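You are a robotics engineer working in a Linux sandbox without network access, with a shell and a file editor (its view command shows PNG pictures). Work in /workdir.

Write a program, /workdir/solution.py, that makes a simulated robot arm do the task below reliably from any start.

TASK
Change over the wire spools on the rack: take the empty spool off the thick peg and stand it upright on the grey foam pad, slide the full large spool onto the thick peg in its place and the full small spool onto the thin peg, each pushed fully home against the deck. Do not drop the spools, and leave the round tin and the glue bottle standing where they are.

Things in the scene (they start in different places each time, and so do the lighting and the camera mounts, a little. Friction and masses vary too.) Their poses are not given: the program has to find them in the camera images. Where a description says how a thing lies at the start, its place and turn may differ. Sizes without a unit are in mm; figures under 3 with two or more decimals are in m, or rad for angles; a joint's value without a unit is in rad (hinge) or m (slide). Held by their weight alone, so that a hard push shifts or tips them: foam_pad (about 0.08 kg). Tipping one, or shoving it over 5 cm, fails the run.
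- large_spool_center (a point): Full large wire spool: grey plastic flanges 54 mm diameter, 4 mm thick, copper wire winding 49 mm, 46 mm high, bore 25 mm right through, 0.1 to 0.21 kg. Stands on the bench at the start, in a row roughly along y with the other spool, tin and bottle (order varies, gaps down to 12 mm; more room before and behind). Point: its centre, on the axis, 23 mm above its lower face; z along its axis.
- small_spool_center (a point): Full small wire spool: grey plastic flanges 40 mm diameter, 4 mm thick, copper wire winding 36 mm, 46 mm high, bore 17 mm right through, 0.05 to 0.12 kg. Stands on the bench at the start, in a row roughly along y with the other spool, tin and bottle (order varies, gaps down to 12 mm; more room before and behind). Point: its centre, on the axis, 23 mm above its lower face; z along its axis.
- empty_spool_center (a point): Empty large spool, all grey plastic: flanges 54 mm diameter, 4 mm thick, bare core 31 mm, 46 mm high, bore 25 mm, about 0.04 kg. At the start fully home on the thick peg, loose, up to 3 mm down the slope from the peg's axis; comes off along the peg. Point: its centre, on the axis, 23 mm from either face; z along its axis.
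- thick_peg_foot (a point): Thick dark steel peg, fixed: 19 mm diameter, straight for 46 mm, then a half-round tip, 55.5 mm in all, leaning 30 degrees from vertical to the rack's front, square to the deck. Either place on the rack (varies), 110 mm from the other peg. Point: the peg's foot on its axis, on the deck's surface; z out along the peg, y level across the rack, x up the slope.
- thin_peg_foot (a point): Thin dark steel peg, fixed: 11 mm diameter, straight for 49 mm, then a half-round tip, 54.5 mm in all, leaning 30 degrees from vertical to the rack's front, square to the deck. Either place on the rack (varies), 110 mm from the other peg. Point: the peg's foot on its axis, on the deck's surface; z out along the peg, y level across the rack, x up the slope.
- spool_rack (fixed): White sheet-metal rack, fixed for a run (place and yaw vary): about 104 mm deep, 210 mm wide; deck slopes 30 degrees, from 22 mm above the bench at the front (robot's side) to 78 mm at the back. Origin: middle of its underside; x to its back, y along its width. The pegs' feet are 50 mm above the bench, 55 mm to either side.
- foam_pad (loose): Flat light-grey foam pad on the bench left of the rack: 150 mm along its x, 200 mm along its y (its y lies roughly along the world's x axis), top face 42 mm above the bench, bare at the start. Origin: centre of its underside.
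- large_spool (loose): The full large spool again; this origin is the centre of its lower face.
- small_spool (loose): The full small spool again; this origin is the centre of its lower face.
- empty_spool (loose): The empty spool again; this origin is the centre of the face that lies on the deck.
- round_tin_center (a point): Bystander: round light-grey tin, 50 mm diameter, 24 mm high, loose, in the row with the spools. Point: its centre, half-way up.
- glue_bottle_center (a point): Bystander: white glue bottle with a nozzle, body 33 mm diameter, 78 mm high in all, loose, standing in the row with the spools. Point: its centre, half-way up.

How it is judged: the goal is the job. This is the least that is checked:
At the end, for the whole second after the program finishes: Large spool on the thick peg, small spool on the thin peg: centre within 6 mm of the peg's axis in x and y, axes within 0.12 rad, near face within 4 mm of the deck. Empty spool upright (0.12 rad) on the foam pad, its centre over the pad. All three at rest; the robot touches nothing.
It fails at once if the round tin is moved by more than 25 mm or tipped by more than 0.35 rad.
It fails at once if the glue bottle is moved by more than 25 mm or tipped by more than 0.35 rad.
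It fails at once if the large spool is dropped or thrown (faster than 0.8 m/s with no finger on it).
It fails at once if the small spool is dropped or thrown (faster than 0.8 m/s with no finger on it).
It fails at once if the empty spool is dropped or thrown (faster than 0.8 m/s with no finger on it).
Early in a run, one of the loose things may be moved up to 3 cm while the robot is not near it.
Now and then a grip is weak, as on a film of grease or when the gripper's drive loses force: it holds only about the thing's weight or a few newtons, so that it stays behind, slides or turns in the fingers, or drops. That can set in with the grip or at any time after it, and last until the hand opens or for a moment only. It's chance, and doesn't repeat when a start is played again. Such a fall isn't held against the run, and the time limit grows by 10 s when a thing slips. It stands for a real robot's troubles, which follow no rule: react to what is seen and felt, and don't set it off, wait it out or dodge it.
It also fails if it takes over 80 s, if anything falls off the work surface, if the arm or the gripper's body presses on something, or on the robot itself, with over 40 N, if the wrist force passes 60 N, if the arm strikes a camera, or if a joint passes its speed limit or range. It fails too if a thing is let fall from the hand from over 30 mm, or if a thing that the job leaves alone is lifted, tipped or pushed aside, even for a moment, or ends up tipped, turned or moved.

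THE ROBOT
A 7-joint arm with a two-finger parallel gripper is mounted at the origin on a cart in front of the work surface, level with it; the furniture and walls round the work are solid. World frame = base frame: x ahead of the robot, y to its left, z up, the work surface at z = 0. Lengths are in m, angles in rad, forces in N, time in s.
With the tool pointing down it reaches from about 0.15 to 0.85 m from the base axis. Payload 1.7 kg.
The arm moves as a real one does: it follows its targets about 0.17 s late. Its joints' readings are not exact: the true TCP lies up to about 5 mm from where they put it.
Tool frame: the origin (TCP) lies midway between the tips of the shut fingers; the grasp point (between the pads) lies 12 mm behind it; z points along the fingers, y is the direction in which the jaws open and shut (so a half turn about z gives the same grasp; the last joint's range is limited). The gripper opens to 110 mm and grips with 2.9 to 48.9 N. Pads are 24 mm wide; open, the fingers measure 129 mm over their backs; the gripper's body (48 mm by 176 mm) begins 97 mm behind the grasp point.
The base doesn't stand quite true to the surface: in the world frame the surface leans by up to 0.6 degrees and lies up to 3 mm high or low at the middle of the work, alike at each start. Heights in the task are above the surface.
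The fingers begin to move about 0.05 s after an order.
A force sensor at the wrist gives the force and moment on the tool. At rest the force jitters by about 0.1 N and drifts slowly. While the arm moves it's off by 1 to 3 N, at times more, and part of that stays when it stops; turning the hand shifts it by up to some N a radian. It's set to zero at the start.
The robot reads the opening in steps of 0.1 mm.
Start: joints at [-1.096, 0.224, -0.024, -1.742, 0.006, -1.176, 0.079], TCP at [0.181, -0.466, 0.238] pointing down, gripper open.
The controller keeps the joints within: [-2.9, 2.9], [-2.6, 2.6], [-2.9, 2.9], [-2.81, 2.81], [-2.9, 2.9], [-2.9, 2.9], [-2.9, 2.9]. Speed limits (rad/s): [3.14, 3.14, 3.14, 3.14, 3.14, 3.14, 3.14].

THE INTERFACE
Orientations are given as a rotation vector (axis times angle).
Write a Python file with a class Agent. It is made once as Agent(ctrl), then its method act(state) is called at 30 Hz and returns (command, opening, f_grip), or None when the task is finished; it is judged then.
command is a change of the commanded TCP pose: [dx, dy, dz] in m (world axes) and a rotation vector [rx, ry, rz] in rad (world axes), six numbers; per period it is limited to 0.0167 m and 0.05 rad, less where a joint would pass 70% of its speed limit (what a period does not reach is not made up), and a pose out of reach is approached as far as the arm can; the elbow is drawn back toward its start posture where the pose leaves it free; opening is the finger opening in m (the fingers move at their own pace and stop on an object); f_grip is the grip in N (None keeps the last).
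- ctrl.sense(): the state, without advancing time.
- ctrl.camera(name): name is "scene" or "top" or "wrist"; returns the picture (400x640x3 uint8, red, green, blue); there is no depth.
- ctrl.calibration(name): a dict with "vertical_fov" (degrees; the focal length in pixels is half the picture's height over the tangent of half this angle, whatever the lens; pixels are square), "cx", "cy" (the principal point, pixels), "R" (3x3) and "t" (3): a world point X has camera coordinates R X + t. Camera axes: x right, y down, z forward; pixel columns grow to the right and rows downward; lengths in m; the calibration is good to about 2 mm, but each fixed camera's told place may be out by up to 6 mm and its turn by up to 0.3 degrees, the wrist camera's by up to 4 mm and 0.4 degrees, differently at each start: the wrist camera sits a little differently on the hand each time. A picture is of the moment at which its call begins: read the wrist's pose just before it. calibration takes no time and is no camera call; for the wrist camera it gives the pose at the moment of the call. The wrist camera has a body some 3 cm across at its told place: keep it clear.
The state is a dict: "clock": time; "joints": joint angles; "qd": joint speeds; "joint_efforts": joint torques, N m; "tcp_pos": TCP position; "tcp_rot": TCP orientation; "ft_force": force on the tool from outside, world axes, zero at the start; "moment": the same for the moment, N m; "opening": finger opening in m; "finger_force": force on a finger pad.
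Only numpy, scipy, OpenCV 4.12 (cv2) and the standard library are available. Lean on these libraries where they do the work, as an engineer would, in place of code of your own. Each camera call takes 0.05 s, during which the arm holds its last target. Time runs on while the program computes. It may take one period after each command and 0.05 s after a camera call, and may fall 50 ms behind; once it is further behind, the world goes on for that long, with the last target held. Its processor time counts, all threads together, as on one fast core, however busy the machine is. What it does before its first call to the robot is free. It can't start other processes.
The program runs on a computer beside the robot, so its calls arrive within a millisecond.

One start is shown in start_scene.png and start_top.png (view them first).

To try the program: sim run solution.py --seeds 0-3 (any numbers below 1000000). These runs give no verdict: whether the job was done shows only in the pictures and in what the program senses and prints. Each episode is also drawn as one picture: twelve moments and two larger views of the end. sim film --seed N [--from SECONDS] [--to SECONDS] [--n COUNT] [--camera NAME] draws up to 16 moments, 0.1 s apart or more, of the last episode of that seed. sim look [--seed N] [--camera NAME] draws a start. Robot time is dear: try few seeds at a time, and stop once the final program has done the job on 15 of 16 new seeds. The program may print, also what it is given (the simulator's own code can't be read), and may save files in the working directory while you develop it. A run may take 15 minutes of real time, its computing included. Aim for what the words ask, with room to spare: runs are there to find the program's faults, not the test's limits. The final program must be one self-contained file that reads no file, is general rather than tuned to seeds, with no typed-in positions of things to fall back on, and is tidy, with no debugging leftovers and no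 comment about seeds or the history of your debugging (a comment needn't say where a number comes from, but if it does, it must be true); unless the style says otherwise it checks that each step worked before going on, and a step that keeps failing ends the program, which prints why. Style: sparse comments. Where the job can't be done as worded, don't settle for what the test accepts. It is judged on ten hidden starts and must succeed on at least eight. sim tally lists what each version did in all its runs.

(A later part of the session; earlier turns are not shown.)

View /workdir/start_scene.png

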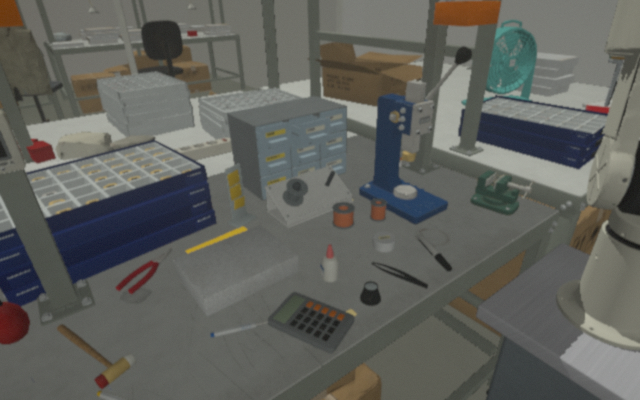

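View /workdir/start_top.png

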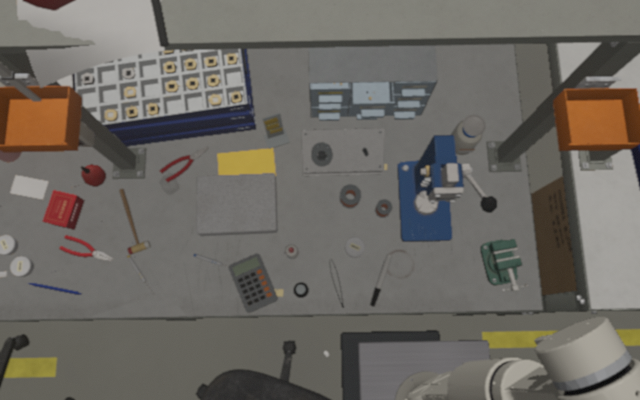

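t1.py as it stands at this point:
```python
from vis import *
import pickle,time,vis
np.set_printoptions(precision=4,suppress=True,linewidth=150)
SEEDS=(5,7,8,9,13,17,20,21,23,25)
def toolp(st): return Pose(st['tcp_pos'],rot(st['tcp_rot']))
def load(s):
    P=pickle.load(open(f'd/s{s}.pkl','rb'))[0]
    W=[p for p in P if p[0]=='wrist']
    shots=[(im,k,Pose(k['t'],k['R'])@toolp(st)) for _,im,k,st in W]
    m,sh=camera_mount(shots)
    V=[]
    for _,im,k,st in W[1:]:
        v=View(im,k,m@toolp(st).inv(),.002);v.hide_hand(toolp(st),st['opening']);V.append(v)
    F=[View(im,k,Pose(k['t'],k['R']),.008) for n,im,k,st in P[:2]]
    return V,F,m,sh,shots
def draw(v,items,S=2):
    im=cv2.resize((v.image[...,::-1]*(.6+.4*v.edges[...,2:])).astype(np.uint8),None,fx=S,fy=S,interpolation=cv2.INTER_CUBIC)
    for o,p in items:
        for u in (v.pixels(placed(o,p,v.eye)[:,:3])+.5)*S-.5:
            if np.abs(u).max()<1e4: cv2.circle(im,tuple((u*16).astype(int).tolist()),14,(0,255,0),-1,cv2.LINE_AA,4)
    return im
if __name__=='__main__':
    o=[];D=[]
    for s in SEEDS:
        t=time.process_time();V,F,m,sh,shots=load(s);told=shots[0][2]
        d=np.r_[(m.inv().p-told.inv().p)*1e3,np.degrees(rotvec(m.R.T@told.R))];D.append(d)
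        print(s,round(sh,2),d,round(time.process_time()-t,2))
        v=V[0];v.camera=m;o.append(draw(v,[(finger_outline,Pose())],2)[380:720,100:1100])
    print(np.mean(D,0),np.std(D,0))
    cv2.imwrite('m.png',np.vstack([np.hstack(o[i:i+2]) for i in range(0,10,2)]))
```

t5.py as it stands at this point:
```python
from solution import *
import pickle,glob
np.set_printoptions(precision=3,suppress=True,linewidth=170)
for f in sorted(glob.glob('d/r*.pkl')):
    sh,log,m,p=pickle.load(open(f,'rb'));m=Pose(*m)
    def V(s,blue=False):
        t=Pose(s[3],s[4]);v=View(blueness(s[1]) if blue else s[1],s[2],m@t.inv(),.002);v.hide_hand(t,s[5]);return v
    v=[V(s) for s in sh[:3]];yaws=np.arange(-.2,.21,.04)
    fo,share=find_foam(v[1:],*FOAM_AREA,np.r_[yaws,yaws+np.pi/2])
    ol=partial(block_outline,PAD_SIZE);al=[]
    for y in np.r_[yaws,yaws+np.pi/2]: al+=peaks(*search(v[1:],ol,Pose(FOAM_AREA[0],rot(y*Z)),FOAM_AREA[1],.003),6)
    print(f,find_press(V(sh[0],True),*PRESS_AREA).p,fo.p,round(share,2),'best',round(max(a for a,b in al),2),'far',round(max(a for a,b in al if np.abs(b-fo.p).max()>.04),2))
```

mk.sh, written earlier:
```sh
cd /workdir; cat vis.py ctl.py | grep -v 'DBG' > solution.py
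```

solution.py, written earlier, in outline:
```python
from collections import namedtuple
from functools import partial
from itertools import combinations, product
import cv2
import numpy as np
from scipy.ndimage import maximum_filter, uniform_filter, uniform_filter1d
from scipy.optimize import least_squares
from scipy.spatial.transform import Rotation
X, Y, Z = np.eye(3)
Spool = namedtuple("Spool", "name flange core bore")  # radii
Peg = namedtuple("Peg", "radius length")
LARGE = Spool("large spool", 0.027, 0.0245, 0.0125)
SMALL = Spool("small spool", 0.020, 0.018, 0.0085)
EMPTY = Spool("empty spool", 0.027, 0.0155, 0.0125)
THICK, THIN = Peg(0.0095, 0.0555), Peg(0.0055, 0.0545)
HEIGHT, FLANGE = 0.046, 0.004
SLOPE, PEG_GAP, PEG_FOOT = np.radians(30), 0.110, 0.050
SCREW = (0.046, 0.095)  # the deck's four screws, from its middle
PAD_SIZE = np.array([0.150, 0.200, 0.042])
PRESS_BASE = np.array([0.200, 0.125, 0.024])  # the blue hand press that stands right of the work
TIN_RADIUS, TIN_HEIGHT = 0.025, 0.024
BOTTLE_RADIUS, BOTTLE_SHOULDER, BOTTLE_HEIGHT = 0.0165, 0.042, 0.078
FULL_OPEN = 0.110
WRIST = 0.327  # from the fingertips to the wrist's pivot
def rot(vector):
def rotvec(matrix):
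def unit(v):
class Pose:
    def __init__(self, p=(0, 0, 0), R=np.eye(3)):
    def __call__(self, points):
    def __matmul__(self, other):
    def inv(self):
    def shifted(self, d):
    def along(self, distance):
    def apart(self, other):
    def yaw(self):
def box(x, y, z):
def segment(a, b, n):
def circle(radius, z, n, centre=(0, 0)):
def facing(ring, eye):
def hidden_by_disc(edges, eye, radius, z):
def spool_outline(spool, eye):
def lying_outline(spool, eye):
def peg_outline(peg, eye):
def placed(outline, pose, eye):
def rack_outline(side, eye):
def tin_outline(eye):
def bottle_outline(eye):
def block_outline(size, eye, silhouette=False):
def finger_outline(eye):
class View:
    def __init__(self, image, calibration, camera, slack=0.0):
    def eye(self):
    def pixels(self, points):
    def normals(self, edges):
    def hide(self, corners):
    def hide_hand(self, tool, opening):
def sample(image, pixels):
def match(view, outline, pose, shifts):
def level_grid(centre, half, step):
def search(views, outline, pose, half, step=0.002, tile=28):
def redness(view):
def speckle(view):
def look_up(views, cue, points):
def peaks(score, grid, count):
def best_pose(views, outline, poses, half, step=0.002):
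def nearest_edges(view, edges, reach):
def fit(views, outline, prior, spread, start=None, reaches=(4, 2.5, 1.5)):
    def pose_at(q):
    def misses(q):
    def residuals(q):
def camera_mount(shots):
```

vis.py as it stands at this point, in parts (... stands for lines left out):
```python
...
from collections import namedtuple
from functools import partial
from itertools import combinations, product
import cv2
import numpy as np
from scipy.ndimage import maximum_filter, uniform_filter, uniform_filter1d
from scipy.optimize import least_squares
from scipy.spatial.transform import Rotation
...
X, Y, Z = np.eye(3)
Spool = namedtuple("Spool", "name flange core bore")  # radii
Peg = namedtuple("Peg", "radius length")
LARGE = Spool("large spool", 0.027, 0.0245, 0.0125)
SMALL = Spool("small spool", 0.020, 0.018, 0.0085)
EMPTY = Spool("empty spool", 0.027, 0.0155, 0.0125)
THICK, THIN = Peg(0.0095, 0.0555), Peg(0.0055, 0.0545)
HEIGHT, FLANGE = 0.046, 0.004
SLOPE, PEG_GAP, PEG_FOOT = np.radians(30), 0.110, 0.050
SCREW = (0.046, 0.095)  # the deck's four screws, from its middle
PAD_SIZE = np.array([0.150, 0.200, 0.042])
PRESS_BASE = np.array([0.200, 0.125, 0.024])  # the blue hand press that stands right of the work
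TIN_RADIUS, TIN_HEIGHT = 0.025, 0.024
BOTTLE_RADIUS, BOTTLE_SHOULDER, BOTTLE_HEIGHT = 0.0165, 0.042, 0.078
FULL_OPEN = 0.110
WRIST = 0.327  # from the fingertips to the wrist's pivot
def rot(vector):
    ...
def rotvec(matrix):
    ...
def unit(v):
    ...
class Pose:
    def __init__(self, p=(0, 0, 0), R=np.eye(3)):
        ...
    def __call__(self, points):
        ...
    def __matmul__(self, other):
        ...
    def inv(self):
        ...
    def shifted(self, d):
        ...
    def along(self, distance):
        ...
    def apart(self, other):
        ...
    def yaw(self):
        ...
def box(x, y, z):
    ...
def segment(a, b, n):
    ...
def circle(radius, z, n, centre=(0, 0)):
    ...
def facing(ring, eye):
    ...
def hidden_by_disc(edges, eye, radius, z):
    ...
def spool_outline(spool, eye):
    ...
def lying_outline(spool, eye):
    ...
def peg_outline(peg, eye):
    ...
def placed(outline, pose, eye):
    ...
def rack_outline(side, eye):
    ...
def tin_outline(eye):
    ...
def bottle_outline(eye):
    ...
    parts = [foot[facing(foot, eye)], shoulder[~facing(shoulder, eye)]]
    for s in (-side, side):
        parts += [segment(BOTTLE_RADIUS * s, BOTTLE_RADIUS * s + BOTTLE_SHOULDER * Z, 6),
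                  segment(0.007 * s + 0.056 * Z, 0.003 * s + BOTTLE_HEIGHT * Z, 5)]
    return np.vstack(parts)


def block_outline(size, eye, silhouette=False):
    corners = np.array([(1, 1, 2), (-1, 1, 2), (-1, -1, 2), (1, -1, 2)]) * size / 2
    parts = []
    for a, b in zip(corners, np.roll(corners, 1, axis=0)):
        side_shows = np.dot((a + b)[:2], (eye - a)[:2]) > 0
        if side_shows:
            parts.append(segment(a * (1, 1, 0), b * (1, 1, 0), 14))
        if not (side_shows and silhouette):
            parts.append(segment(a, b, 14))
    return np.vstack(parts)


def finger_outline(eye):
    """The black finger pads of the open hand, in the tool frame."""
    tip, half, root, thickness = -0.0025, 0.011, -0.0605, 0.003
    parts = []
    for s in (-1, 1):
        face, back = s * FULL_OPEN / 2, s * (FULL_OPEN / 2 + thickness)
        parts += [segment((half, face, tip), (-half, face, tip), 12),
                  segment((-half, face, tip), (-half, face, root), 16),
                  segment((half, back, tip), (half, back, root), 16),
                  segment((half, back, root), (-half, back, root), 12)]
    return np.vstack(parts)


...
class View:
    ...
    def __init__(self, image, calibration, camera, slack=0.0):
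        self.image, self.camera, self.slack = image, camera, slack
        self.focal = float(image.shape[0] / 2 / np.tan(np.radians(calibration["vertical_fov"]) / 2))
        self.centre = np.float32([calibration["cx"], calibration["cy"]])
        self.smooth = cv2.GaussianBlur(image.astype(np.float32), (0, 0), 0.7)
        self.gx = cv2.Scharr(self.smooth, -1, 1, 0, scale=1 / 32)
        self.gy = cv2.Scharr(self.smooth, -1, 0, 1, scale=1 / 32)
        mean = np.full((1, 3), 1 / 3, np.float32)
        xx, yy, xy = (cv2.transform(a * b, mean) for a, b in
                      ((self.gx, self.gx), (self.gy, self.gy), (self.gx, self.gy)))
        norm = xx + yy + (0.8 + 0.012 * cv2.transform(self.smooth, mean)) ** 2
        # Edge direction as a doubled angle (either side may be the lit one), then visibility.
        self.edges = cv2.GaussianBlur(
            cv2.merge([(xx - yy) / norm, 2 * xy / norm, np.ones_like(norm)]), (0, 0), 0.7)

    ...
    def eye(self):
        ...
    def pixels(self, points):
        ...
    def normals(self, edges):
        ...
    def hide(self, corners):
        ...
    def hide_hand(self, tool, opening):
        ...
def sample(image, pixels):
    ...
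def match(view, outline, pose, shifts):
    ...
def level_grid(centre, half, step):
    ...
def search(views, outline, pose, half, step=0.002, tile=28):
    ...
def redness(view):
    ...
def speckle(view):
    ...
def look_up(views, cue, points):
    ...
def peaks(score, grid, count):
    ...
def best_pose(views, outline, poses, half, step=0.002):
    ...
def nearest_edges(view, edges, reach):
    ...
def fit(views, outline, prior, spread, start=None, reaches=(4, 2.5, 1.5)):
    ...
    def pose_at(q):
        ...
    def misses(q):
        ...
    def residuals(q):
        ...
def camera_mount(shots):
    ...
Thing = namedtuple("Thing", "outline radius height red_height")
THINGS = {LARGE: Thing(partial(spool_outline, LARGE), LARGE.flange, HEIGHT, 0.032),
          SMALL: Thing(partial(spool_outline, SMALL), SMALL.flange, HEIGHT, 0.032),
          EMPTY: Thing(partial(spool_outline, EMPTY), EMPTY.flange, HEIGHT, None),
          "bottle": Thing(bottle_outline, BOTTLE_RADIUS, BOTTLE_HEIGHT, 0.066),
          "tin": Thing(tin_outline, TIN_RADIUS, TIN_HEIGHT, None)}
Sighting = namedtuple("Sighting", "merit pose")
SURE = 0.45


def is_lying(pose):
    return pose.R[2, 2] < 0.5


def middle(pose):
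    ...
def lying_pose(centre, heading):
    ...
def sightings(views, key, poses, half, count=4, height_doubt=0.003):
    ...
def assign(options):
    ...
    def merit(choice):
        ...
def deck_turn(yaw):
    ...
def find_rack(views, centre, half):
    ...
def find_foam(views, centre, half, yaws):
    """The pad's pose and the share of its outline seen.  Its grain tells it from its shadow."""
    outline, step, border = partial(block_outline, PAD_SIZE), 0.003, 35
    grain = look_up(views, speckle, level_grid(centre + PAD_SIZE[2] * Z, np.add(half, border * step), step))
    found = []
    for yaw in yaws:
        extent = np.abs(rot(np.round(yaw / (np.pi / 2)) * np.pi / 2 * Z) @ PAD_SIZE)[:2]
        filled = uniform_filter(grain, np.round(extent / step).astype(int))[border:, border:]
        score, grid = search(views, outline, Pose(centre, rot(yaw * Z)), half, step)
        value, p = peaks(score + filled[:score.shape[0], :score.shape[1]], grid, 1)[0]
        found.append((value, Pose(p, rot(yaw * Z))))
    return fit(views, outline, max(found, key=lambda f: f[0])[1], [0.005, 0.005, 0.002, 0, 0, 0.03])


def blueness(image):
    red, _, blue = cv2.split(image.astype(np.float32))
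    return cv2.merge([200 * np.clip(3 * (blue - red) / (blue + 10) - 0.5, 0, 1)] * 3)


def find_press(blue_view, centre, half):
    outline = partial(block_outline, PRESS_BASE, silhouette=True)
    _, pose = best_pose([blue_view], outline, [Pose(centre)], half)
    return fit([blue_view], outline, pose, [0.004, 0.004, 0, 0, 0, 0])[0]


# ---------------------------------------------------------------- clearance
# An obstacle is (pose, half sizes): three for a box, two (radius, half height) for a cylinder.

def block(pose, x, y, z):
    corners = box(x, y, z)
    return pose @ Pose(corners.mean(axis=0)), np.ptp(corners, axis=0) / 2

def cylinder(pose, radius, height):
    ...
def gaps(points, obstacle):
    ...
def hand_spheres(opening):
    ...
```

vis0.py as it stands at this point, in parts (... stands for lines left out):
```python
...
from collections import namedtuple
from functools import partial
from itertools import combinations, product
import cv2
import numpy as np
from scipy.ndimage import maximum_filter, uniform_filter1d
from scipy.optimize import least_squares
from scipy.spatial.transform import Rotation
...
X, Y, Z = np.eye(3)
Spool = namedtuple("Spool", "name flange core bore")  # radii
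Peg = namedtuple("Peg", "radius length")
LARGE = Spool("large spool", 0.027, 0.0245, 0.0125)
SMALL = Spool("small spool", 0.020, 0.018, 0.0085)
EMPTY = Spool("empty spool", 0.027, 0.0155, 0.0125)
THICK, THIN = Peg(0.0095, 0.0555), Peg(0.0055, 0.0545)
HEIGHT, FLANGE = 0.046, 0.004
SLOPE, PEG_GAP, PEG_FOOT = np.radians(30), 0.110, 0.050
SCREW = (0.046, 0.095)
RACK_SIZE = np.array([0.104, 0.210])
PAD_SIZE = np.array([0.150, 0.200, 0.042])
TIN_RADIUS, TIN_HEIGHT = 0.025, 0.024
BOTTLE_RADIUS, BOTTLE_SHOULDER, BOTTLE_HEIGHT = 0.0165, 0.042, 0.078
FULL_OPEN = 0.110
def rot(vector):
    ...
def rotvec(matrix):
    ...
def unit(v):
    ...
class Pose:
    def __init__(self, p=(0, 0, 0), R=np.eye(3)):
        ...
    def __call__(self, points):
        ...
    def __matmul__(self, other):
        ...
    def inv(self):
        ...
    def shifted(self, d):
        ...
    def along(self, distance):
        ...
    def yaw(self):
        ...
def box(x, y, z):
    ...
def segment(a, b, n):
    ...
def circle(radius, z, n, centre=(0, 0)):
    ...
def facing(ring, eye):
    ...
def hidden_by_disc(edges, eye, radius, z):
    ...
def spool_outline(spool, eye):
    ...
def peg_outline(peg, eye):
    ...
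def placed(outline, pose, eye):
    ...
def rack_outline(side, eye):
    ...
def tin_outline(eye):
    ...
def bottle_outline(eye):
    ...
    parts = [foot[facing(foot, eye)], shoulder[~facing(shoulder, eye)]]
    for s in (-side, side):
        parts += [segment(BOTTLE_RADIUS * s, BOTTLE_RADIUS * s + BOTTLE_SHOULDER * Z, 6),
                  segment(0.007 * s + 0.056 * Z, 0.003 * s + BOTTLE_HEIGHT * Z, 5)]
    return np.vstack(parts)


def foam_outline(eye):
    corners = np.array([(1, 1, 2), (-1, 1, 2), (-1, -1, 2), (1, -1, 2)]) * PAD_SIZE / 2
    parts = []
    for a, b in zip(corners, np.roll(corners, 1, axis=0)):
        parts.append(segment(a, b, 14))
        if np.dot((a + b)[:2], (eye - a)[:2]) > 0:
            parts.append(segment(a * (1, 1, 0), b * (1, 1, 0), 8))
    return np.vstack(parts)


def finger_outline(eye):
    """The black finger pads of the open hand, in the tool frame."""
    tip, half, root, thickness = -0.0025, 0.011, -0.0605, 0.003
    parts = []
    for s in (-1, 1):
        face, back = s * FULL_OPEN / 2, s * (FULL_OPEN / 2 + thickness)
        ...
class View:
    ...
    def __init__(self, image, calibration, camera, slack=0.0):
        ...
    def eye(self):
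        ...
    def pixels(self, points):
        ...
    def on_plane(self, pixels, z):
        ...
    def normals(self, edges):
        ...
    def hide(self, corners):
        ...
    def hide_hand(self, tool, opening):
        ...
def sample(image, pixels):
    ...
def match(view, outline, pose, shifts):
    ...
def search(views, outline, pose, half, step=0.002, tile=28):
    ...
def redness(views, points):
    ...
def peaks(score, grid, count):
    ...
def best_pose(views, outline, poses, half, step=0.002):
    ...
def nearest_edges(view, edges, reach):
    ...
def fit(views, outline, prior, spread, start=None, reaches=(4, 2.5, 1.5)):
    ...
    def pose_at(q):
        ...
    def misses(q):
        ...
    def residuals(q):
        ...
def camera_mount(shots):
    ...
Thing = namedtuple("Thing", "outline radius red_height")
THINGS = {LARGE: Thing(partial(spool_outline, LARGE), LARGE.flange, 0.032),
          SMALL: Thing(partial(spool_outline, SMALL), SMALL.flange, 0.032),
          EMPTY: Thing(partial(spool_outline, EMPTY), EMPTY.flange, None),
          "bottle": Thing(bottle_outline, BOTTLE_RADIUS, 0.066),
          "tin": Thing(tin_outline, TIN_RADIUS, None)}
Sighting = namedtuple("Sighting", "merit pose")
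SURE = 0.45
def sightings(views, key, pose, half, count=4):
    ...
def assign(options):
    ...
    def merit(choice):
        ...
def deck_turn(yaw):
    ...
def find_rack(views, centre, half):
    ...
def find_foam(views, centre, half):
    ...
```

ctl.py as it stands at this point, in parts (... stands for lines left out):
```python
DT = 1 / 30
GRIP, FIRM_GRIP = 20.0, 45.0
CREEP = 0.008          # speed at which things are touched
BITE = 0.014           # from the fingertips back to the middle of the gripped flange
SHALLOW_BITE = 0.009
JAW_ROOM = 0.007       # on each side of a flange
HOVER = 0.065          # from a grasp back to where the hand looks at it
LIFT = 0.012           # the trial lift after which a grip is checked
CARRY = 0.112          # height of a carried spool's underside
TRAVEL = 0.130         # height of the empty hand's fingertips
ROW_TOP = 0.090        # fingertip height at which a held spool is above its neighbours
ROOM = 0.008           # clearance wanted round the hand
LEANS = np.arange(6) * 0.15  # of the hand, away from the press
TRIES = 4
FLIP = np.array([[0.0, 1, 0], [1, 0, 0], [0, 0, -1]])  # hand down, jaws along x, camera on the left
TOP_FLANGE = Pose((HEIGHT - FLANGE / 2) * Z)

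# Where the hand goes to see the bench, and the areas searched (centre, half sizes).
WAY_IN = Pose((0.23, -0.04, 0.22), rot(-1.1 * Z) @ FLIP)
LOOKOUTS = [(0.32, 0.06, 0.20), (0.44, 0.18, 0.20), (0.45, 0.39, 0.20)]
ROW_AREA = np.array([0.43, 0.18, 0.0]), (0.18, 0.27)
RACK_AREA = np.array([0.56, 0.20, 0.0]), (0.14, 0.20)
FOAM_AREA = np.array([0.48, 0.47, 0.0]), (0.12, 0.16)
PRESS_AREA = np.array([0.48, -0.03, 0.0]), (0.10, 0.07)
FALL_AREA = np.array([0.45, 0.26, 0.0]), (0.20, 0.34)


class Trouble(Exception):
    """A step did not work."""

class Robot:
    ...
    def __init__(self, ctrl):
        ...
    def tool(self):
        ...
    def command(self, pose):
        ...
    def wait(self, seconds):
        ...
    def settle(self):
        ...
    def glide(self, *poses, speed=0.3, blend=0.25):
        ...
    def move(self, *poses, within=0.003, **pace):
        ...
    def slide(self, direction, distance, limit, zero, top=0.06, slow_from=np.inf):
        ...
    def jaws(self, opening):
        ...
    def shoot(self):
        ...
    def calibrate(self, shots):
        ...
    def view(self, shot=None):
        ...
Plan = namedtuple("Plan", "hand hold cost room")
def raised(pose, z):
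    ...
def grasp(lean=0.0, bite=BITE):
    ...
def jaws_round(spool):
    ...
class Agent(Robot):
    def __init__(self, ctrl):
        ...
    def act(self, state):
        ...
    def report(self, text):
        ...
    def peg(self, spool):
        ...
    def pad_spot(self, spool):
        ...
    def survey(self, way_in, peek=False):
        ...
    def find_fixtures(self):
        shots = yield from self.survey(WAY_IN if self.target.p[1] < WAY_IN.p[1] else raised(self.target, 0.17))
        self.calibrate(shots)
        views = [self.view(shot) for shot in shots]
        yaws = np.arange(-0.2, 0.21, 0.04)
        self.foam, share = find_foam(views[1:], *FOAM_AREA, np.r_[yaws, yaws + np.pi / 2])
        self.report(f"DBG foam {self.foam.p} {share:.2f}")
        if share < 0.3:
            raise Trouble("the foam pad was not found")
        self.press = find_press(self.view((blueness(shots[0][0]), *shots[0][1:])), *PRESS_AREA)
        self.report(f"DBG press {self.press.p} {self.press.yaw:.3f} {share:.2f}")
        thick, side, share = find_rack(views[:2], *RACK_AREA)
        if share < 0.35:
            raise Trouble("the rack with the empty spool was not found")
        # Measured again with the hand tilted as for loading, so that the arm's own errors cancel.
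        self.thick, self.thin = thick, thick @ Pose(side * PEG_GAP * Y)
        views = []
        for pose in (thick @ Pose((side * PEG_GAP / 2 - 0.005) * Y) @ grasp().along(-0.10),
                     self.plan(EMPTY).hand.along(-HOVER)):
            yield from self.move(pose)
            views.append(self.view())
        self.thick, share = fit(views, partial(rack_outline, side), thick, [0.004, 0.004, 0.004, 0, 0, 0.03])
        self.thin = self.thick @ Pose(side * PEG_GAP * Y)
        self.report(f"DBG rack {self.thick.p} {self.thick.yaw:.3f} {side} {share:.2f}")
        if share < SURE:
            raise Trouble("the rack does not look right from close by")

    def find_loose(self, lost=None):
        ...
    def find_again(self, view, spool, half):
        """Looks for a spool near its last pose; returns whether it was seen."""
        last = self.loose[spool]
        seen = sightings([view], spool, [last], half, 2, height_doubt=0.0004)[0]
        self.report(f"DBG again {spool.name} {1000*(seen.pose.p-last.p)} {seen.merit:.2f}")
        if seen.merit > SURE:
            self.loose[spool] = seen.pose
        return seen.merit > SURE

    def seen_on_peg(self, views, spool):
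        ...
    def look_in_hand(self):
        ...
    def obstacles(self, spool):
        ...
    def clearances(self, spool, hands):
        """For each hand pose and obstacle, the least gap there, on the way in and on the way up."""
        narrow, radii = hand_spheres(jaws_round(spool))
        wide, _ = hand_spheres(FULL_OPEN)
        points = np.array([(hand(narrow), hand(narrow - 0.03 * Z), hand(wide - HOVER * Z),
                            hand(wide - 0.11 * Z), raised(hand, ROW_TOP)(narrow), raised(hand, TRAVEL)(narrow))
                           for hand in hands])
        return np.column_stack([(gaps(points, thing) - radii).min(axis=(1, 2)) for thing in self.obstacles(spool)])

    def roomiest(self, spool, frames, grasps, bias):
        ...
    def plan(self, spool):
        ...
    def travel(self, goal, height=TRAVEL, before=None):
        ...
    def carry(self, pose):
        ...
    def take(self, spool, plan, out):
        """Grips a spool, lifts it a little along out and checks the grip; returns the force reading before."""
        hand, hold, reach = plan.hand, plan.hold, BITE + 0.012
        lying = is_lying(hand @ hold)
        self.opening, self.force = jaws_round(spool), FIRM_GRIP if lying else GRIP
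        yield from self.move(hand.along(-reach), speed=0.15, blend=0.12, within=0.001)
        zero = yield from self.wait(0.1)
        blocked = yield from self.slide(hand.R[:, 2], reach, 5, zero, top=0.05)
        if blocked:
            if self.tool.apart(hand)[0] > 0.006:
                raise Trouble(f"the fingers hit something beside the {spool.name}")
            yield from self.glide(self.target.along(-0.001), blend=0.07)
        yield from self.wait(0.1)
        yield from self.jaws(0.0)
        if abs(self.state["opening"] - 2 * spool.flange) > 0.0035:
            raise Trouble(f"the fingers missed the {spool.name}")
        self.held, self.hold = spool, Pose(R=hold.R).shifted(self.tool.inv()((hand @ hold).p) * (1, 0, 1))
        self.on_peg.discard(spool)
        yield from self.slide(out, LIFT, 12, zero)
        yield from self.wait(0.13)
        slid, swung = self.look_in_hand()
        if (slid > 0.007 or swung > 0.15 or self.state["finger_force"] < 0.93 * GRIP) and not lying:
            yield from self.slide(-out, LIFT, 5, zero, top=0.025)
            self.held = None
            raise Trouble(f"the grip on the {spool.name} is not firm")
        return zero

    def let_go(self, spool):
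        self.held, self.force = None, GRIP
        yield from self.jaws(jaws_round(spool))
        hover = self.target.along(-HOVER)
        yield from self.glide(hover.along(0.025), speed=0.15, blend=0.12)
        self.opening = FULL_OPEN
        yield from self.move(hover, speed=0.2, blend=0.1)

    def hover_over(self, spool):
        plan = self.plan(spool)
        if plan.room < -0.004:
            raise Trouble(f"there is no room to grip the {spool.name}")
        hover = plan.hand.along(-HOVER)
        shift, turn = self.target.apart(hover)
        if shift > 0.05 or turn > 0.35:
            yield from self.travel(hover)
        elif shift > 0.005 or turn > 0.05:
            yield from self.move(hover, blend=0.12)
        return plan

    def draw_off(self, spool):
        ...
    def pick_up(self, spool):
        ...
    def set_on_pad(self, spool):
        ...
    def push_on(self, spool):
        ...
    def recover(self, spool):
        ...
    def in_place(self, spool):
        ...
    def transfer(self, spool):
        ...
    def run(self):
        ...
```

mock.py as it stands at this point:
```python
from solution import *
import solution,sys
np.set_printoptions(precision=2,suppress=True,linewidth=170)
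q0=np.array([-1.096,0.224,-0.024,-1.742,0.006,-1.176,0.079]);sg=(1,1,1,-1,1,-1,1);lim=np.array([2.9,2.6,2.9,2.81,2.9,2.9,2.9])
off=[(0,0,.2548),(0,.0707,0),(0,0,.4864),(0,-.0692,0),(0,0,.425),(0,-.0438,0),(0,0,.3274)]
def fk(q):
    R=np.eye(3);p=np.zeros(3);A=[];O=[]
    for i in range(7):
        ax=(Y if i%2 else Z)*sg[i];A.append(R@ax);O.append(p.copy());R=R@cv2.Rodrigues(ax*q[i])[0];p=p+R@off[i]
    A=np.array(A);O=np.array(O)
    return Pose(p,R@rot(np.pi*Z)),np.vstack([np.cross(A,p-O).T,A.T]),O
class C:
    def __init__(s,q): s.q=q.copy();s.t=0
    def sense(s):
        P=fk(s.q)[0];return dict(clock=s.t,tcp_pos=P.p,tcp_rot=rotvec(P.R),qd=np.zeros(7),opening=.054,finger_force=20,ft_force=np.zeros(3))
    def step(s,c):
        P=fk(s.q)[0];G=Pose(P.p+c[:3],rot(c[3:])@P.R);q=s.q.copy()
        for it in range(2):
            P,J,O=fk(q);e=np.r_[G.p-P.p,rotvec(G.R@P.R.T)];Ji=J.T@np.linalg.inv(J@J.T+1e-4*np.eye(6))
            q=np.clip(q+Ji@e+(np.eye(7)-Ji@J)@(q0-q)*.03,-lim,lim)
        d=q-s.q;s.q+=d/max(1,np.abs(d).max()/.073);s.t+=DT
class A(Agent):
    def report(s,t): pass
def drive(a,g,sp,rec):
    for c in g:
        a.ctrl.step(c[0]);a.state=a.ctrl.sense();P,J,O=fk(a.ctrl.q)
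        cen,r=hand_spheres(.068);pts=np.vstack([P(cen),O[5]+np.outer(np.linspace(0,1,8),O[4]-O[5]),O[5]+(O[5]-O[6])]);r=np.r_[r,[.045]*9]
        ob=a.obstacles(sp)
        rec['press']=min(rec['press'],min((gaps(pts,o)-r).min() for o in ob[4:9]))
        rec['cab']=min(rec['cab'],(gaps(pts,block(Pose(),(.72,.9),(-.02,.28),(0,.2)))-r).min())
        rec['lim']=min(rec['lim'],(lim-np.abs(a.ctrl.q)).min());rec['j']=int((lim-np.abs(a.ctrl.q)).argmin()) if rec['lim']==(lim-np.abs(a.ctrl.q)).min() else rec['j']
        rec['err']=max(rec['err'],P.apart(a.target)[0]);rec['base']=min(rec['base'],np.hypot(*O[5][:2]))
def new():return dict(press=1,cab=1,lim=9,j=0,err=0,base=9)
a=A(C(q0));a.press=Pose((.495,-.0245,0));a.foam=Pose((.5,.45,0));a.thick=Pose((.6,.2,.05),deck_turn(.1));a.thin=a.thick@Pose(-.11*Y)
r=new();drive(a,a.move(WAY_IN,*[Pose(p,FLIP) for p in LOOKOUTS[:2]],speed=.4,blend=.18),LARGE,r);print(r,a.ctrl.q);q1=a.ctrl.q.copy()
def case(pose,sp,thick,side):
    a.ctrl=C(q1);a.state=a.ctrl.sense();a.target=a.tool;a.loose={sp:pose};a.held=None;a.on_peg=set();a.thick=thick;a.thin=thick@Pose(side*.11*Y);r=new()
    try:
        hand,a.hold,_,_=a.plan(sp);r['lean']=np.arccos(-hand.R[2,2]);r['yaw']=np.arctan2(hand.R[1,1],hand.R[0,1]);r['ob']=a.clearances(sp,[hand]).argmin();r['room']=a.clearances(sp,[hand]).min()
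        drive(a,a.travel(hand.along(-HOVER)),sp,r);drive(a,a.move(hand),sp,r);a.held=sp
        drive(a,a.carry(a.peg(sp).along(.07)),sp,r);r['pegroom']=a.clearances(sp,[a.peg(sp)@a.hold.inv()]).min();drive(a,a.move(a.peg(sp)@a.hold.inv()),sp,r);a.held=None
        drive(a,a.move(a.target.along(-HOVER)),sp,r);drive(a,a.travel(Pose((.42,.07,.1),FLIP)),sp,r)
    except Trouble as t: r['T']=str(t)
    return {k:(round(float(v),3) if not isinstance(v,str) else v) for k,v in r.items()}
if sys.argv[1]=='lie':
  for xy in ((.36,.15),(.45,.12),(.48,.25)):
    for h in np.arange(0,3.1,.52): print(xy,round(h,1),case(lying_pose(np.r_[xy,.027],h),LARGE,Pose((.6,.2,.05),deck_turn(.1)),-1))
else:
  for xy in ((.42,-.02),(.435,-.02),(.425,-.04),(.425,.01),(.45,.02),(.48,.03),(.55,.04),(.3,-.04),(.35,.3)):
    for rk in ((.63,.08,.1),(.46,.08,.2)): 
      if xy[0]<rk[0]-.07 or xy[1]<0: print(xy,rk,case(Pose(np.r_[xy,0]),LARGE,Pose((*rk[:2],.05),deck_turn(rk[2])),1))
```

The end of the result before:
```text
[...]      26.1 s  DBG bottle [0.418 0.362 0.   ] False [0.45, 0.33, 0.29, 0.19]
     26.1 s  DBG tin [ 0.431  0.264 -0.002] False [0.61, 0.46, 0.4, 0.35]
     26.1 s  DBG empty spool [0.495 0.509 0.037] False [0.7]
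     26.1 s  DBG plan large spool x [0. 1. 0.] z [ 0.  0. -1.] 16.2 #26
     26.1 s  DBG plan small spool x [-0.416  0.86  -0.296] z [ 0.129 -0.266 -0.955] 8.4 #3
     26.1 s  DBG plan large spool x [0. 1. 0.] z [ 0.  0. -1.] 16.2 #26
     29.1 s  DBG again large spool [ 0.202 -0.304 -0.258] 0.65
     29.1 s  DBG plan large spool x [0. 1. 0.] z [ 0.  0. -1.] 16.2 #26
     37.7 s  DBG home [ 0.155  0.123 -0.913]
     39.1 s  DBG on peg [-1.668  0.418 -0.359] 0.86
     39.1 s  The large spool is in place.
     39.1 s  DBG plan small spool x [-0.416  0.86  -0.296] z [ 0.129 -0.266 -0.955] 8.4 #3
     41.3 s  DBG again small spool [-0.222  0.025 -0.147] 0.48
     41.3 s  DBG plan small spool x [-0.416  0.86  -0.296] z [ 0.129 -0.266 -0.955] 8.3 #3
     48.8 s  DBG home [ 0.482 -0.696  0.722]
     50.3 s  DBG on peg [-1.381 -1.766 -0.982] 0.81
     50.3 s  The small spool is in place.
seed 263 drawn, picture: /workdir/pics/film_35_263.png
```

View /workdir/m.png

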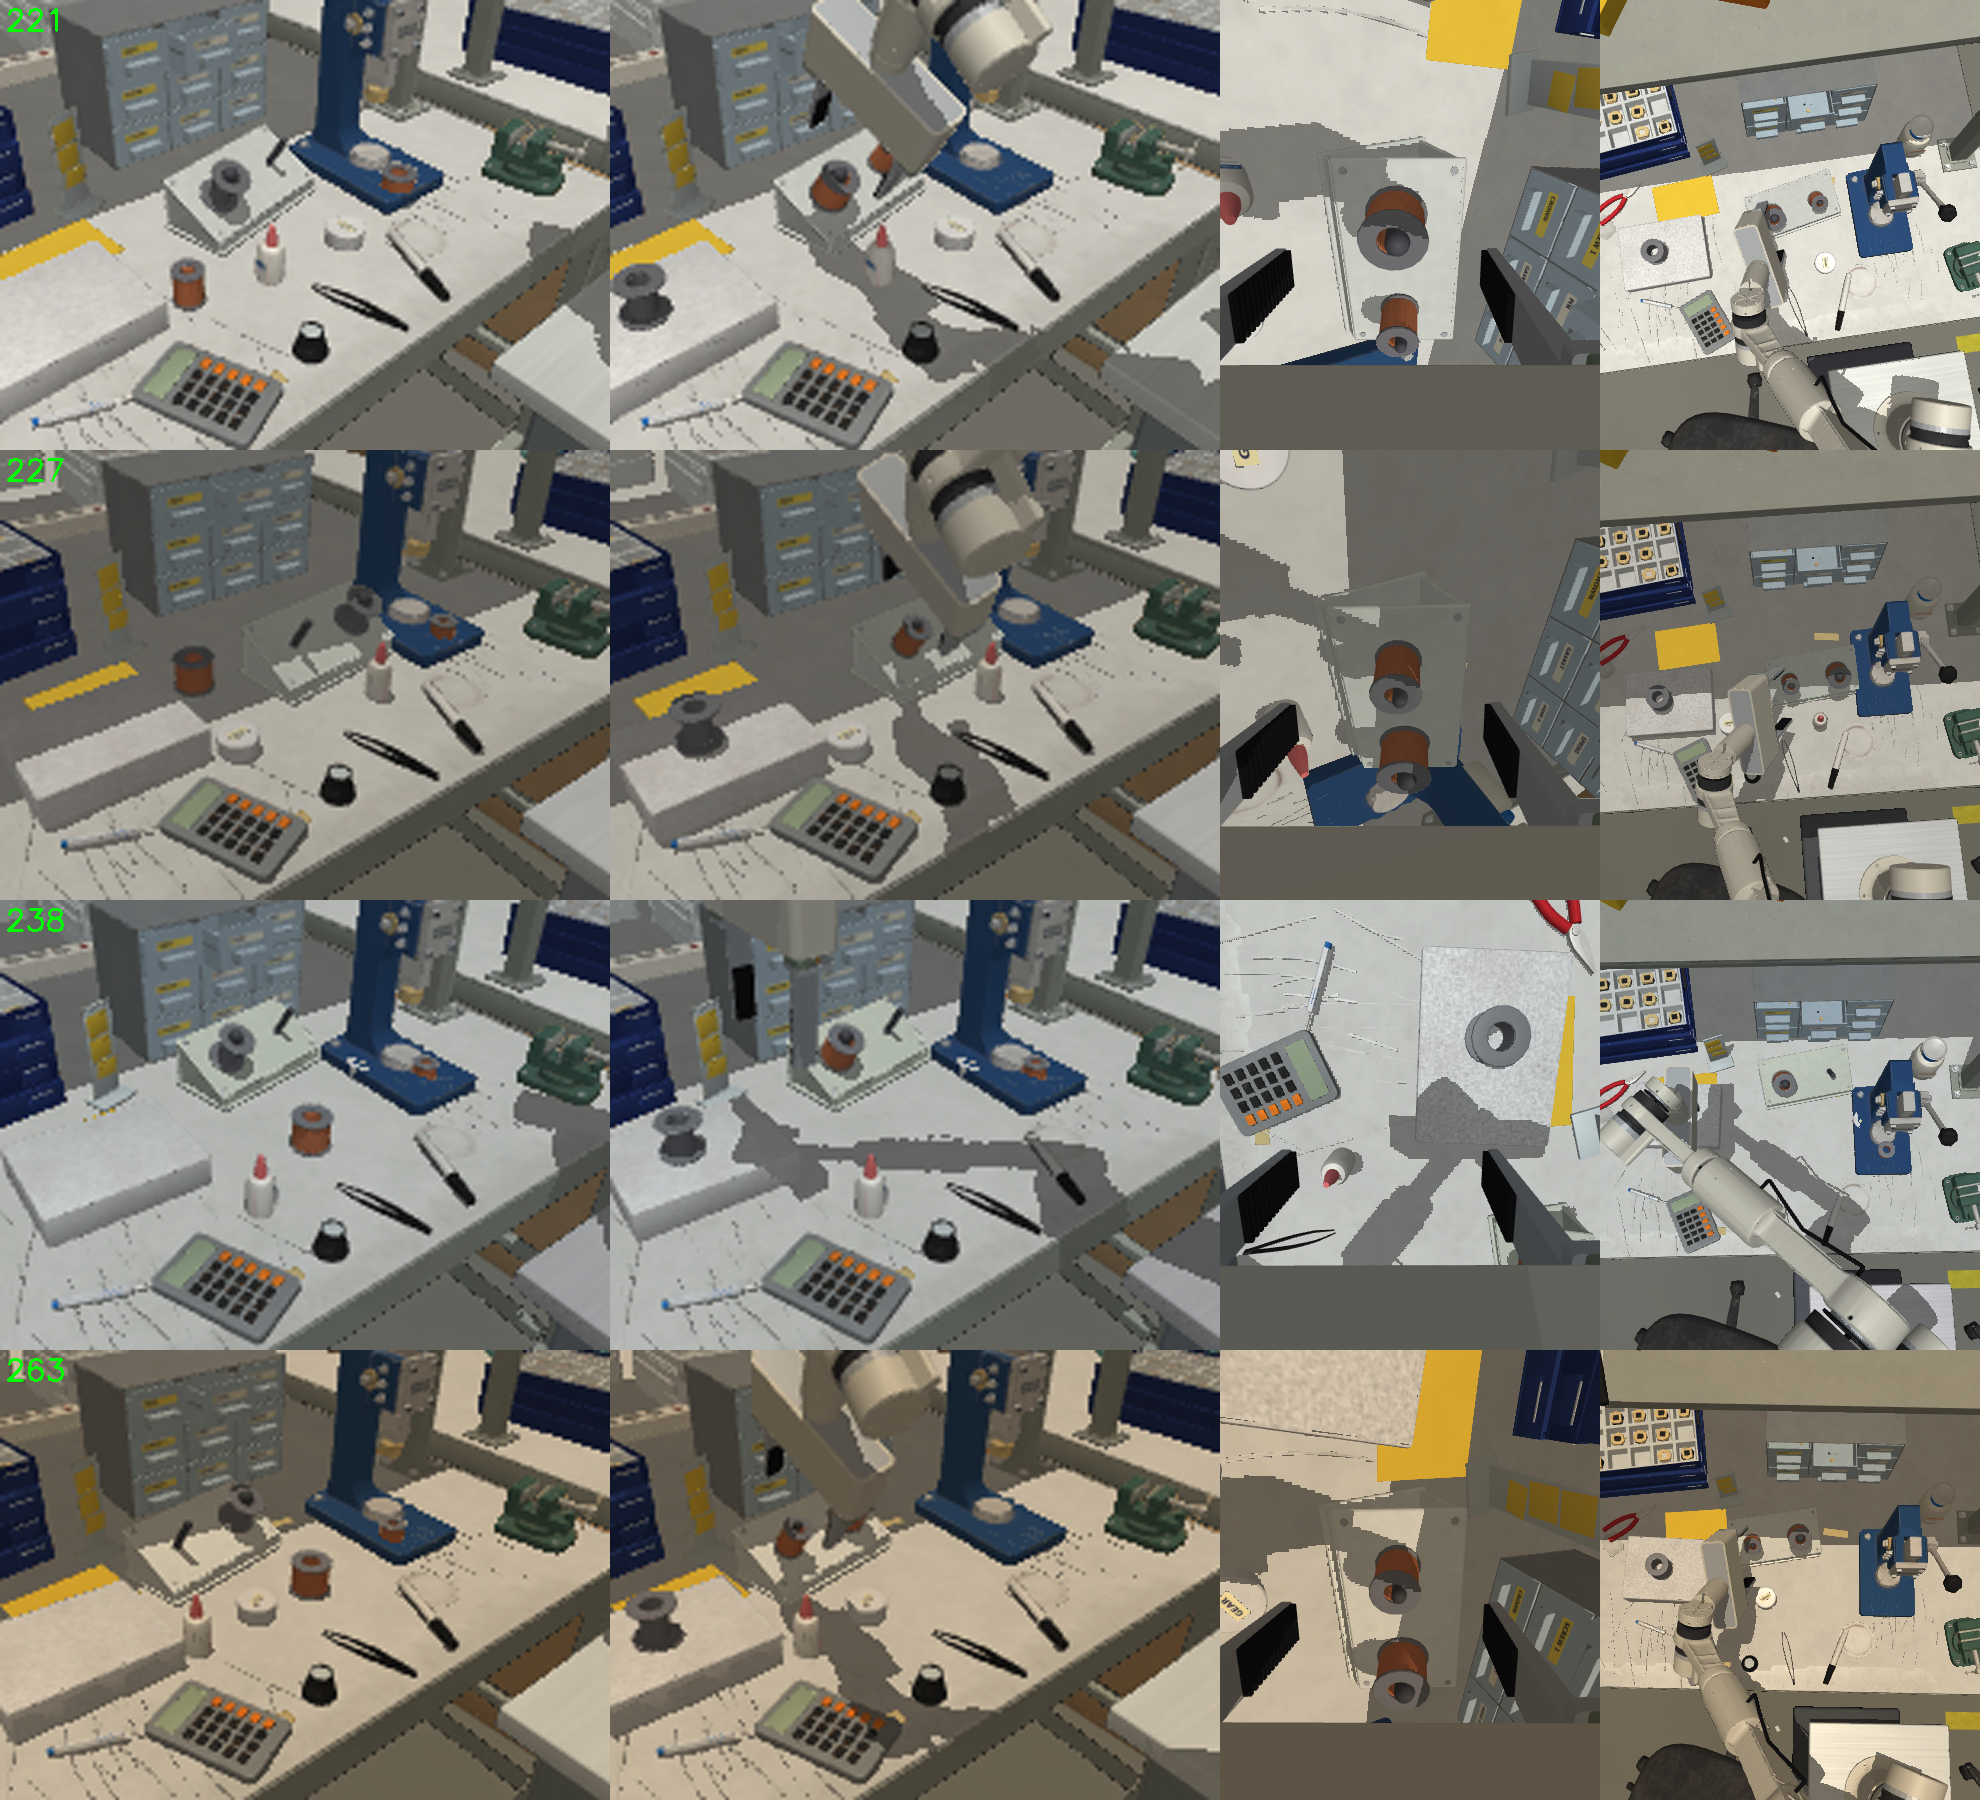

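```bash
cd /workdir; python3 - <<'E'
s=open('vis.py').read()
a=s.index("def blueness");b=s.index("# ---------------------------------------------------------------- clearance")
s=s[:a]+'''def find_press(view, centre, half):
    """The middle of the press's base, from its front and left edges; None if there is too little blue."""
    grid = level_grid(centre, half, 0.001)
    red, _, blue = cv2.split(sample(view.smooth, view.pixels(grid)))
    mask = cv2.morphologyEx(np.uint8(blue - red > 0.33 * (blue + 10)), cv2.MORPH_OPEN, np.ones((3, 3)))
    _, labels, stats, _ = cv2.connectedComponentsWithStats(mask)
    points = grid[(labels > 0) & (stats[labels, cv2.CC_STAT_AREA] > 800)]
    if len(points) < 4000:
        return None
    corner = np.array([np.percentile(points[:, 0], 0.3), np.percentile(points[:, 1], 99.7), 0])
    return Pose(corner + PRESS_BASE * (0.5, -0.5, 0))


'''+s[b:]
a=s.index("def block_outline");b=s.index("def finger_outline")
s=s[:a]+'''def foam_outline(eye):
    corners = np.array([(1, 1, 2), (-1, 1, 2), (-1, -1, 2), (1, -1, 2)]) * PAD_SIZE / 2
    parts = []
    for a, b in zip(corners, np.roll(corners, 1, axis=0)):
        if np.dot((a + b)[:2], (eye - a)[:2]) > 0:
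            parts.append(segment(a * (1, 1, 0), b * (1, 1, 0), 14))
        parts.append(segment(a, b, 14))
    return np.vstack(parts)


'''+s[b:]
s=s.replace("outline, step, border = partial(block_outline, PAD_SIZE), 0.003, 35","step, border = 0.003, 35").replace("search(views, outline, Pose(centre, rot(yaw * Z)), half, step)","search(views, foam_outline, Pose(centre, rot(yaw * Z)), half, step)").replace("fit(views, outline, max(found","fit(views, foam_outline, max(found")
s=s.replace("self.image, self.camera, self.slack = image, camera, slack","self.camera, self.slack = camera, slack")
open('vis.py','w').write(s)
s=open('ctl.py').read()
s=s.replace('''        self.press = find_press(self.view((blueness(shots[0][0]), *shots[0][1:])), *PRESS_AREA)
''','''        self.press = find_press(views[0], *PRESS_AREA)
        if self.press is None:
            raise Trouble("the press, which the hand must keep clear of, was not found")
''').replace("np.array([0.48, -0.03, 0.0]), (0.10, 0.07)","np.array([0.47, -0.02, 0.0]), (0.16, 0.14)")
a=s.index("        narrow, radii = hand_spheres");b=s.index("        return np.column_stack([(gaps")
s=s[:a]+'''        centres, radii = hand_spheres(jaws_round(spool))
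        ways = [(hand, hand.along(-0.03), hand.along(-HOVER), raised(hand, ROW_TOP), raised(hand, TRAVEL))
                for hand in hands]
        points = np.array([[pose(centres) for pose in way] for way in ways])
'''+s[b:]
a=s.index("        hover = self.target.along(-HOVER)\n");b=s.index("    def hover_over")
s=s[:a]+"        yield from self.move(self.target.along(-HOVER), speed=0.15, blend=0.12)\n\n"+s[b:]
s=s.replace("        hover = plan.hand.along(-HOVER)\n","        self.opening = jaws_round(spool)\n        hover = plan.hand.along(-HOVER)\n")
s=s.replace("self.opening, self.force = jaws_round(spool), FIRM_GRIP if lying else GRIP","self.force = FIRM_GRIP if lying else GRIP")
s=s.replace('''        if seen.merit > SURE:
            self.loose[spool] = seen.pose
        return seen.merit > SURE''','''        found = seen.merit > LIKELY
        if found:
            self.loose[spool] = seen.pose
        return found''').replace("TRIES = 4","TRIES = 3")
open('ctl.py','w').write(s)
s=open('vis.py').read()
s=s.replace("SURE = 0.45","SURE, LIKELY = 0.45, 0.40");open('vis.py','w').write(s)
E
bash mk.sh; cat > t5.py <<'E'
from t1 import *
from solution import PRESS_AREA
import glob
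for f in sorted(glob.glob('d/r*.pkl')):
    sh,log,m,p=pickle.load(open(f,'rb'));m=Pose(*m);s=sh[0];t=Pose(s[3],s[4]);v=View(s[1],s[2],m@t.inv(),.002)
    print(f,find_press(v,*PRESS_AREA).p)
for s in SEEDS: print(s,find_press(load(s)[0][0],*PRESS_AREA).p)
E
python3 t5.py; sed -i 's/(.435,-.02),/(.447,-.029),(.455,-.01),/; s/ob\[4:9\]/ob[4:9]/; s/,LARGE,Pose((\*rk/,SMALL,Pose((*rk/' mock.py; python3 mock.py st | cut -c1-200
```

```text
d/r1.pkl [ 0.497  -0.0265  0.    ]
d/r13.pkl [ 0.496  -0.0255  0.    ]
d/r20.pkl [ 0.497  -0.0265  0.    ]
d/r21.pkl [ 0.496  -0.0245  0.    ]
d/r221.pkl [ 0.497  -0.0275  0.    ]
d/r227.pkl [ 0.496  -0.0255  0.    ]
d/r23.pkl [ 0.496  -0.0245  0.    ]
d/r238.pkl [ 0.496  -0.0255  0.    ]
d/r24.pkl [ 0.495  -0.0245  0.    ]
d/r25.pkl [ 0.495  -0.0255  0.    ]
d/r263.pkl [ 0.498  -0.0255  0.    ]
d/r5.pkl [ 0.495  -0.0255  0.    ]
d/r7.pkl [ 0.495  -0.0255  0.    ]
d/r9.pkl [ 0.497  -0.0255  0.    ]
5 [ 0.492  -0.0275  0.    ]
7 [ 0.493  -0.0275  0.    ]
8 [ 0.492  -0.0275  0.    ]
9 [ 0.494  -0.0305  0.    ]
13 [ 0.493  -0.0285  0.    ]
17 [ 0.493  -0.0265  0.    ]
20 [ 0.493  -0.0295  0.    ]
21 [ 0.493  -0.0275  0.    ]
23 [ 0.492  -0.0265  0.    ]
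25 [ 0.492  -0.0265  0.    ]
{'press': np.float64(0.02030680967963328), 'cab': np.float64(0.22034906834201345), 'lim': np.float64(0.4696841897217965), 'j': 3, 'err': np.float64(0.0005331626372341853), 'base': np.float64(0.2394661
(0.42, -0.02) (0.63, 0.08, 0.1) {'press': 0.005, 'cab': 0.078, 'lim': 0.283, 'j': 3.0, 'err': 0.002, 'base': 0.312, 'lean': 0.3, 'yaw': 0.9, 'ob': 3.0, 'room': 0.007, 'pegroom': 0.015}
(0.42, -0.02) (0.46, 0.08, 0.2) {'press': 0.008, 'cab': 0.212, 'lim': 0.232, 'j': 3.0, 'err': 0.015, 'base': 0.284, 'lean': 0.3, 'yaw': 0.9, 'ob': 3.0, 'room': 0.007, 'pegroom': 0.015}
(0.447, -0.029) (0.63, 0.08, 0.1) {'press': -0.003, 'cab': 0.077, 'lim': 0.071, 'j': 3.0, 'err': 0.002, 'base': 0.232, 'lean': 0.75, 'yaw': 0.9, 'ob': 8.0, 'room': -0.008, 'pegroom': 0.018}
(0.447, -0.029) (0.46, 0.08, 0.2) {'press': -0.003, 'cab': 0.212, 'lim': 0.071, 'j': 3.0, 'err': 0.007, 'base': 0.232, 'lean': 0.75, 'yaw': 0.9, 'ob': 8.0, 'room': -0.008, 'pegroom': 0.018}
(0.455, -0.01) (0.63, 0.08, 0.1) {'press': 0.011, 'cab': 0.078, 'lim': 0.184, 'j': 3.0, 'err': 0.002, 'base': 0.27, 'lean': 0.6, 'yaw': 0.9, 'ob': 8.0, 'room': 0.003, 'pegroom': 0.017}
(0.455, -0.01) (0.46, 0.08, 0.2) {'press': 0.011, 'cab': 0.212, 'lim': 0.184, 'j': 3.0, 'err': 0.01, 'base': 0.27, 'lean': 0.6, 'yaw': 0.9, 'ob': 8.0, 'room': 0.003, 'pegroom': 0.017}
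(0.425, -0.04) (0.63, 0.08, 0.1) {'press': 0.003, 'cab': 0.078, 'lim': 0.1, 'j': 3.0, 'err': 0.002, 'base': 0.231, 'lean': 0.6, 'yaw': 0.9, 'ob': 9.0, 'room': 0.005, 'pegroom': 0.017}
(0.425, -0.04) (0.46, 0.08, 0.2) {'press': 0.007, 'cab': 0.212, 'lim': 0.1, 'j': 3.0, 'err': 0.011, 'base': 0.231, 'lean': 0.6, 'yaw': 0.9, 'ob': 9.0, 'room': 0.005, 'pegroom': 0.017}
(0.425, 0.01) (0.63, 0.08, 0.1) {'press': 0.011, 'cab': 0.077, 'lim': 0.406, 'j': 3.0, 'err': 0.011, 'base': 0.367, 'lean': 0.15, 'yaw': 0.75, 'ob': 3.0, 'room': 0.008, 'pegroom': 0.015}
(0.45, 0.02) (0.63, 0.08, 0.1) {'press': 0.01, 'cab': 0.077, 'lim': 0.5, 'j': 3.0, 'err': 0.001, 'base': 0.405, 'lean': 0.3, 'yaw': 0.3, 'ob': 3.0, 'room': 0.007, 'pegroom': 0.015}
(0.48, 0.03) (0.63, 0.08, 0.1) {'press': 0.008, 'cab': 0.077, 'lim': 0.588, 'j': 3.0, 'err': 0.001, 'base': 0.415, 'lean': 0.3, 'yaw': 0.15, 'ob': 3.0, 'room': 0.007, 'pegroom': 0.015}
(0.55, 0.04) (0.63, 0.08, 0.1) {'press': 0.008, 'cab': 0.076, 'lim': 0.588, 'j': 3.0, 'err': 0.002, 'base': 0.415, 'lean': 0.15, 'yaw': -0.15, 'ob': 1.0, 'room': 0.004, 'pegroom': 0.015}
(0.3, -0.04) (0.63, 0.08, 0.1) {'press': 0.009, 'cab': 0.075, 'lim': 0.262, 'j': 3.0, 'err': 0.003, 'base': 0.292, 'lean': 0.0, 'yaw': 0.3, 'ob': 7.0, 'room': 0.009, 'pegroom': 0.014}
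(0.3, -0.04) (0.46, 0.08, 0.2) {'press': 0.009, 'cab': 0.21, 'lim': 0.106, 'j': 3.0, 'err': 0.025, 'base': 0.25, 'lean': 0.0, 'yaw': 0.3, 'ob': 7.0, 'room': 0.009, 'pegroom': 0.014}
(0.35, 0.3) (0.63, 0.08, 0.1) {'press': 0.019, 'cab': 0.076, 'lim': 0.56, 'j': 3.0, 'err': 0.003, 'base': 0.408, 'lean': 0.0, 'yaw': -0.0, 'ob': 2.0, 'room': 0.054, 'pegroom': 0.014}
(0.35, 0.3) (0.46, 0.08, 0.2) {'press': 0.022, 'cab': 0.213, 'lim': 0.121, 'j': 3.0, 'err': 0.025, 'base': 0.245, 'lean': 0.0, 'yaw': -0.0, 'ob': 2.0, 'room': 0.054, 'pegroom': 0.014}
```

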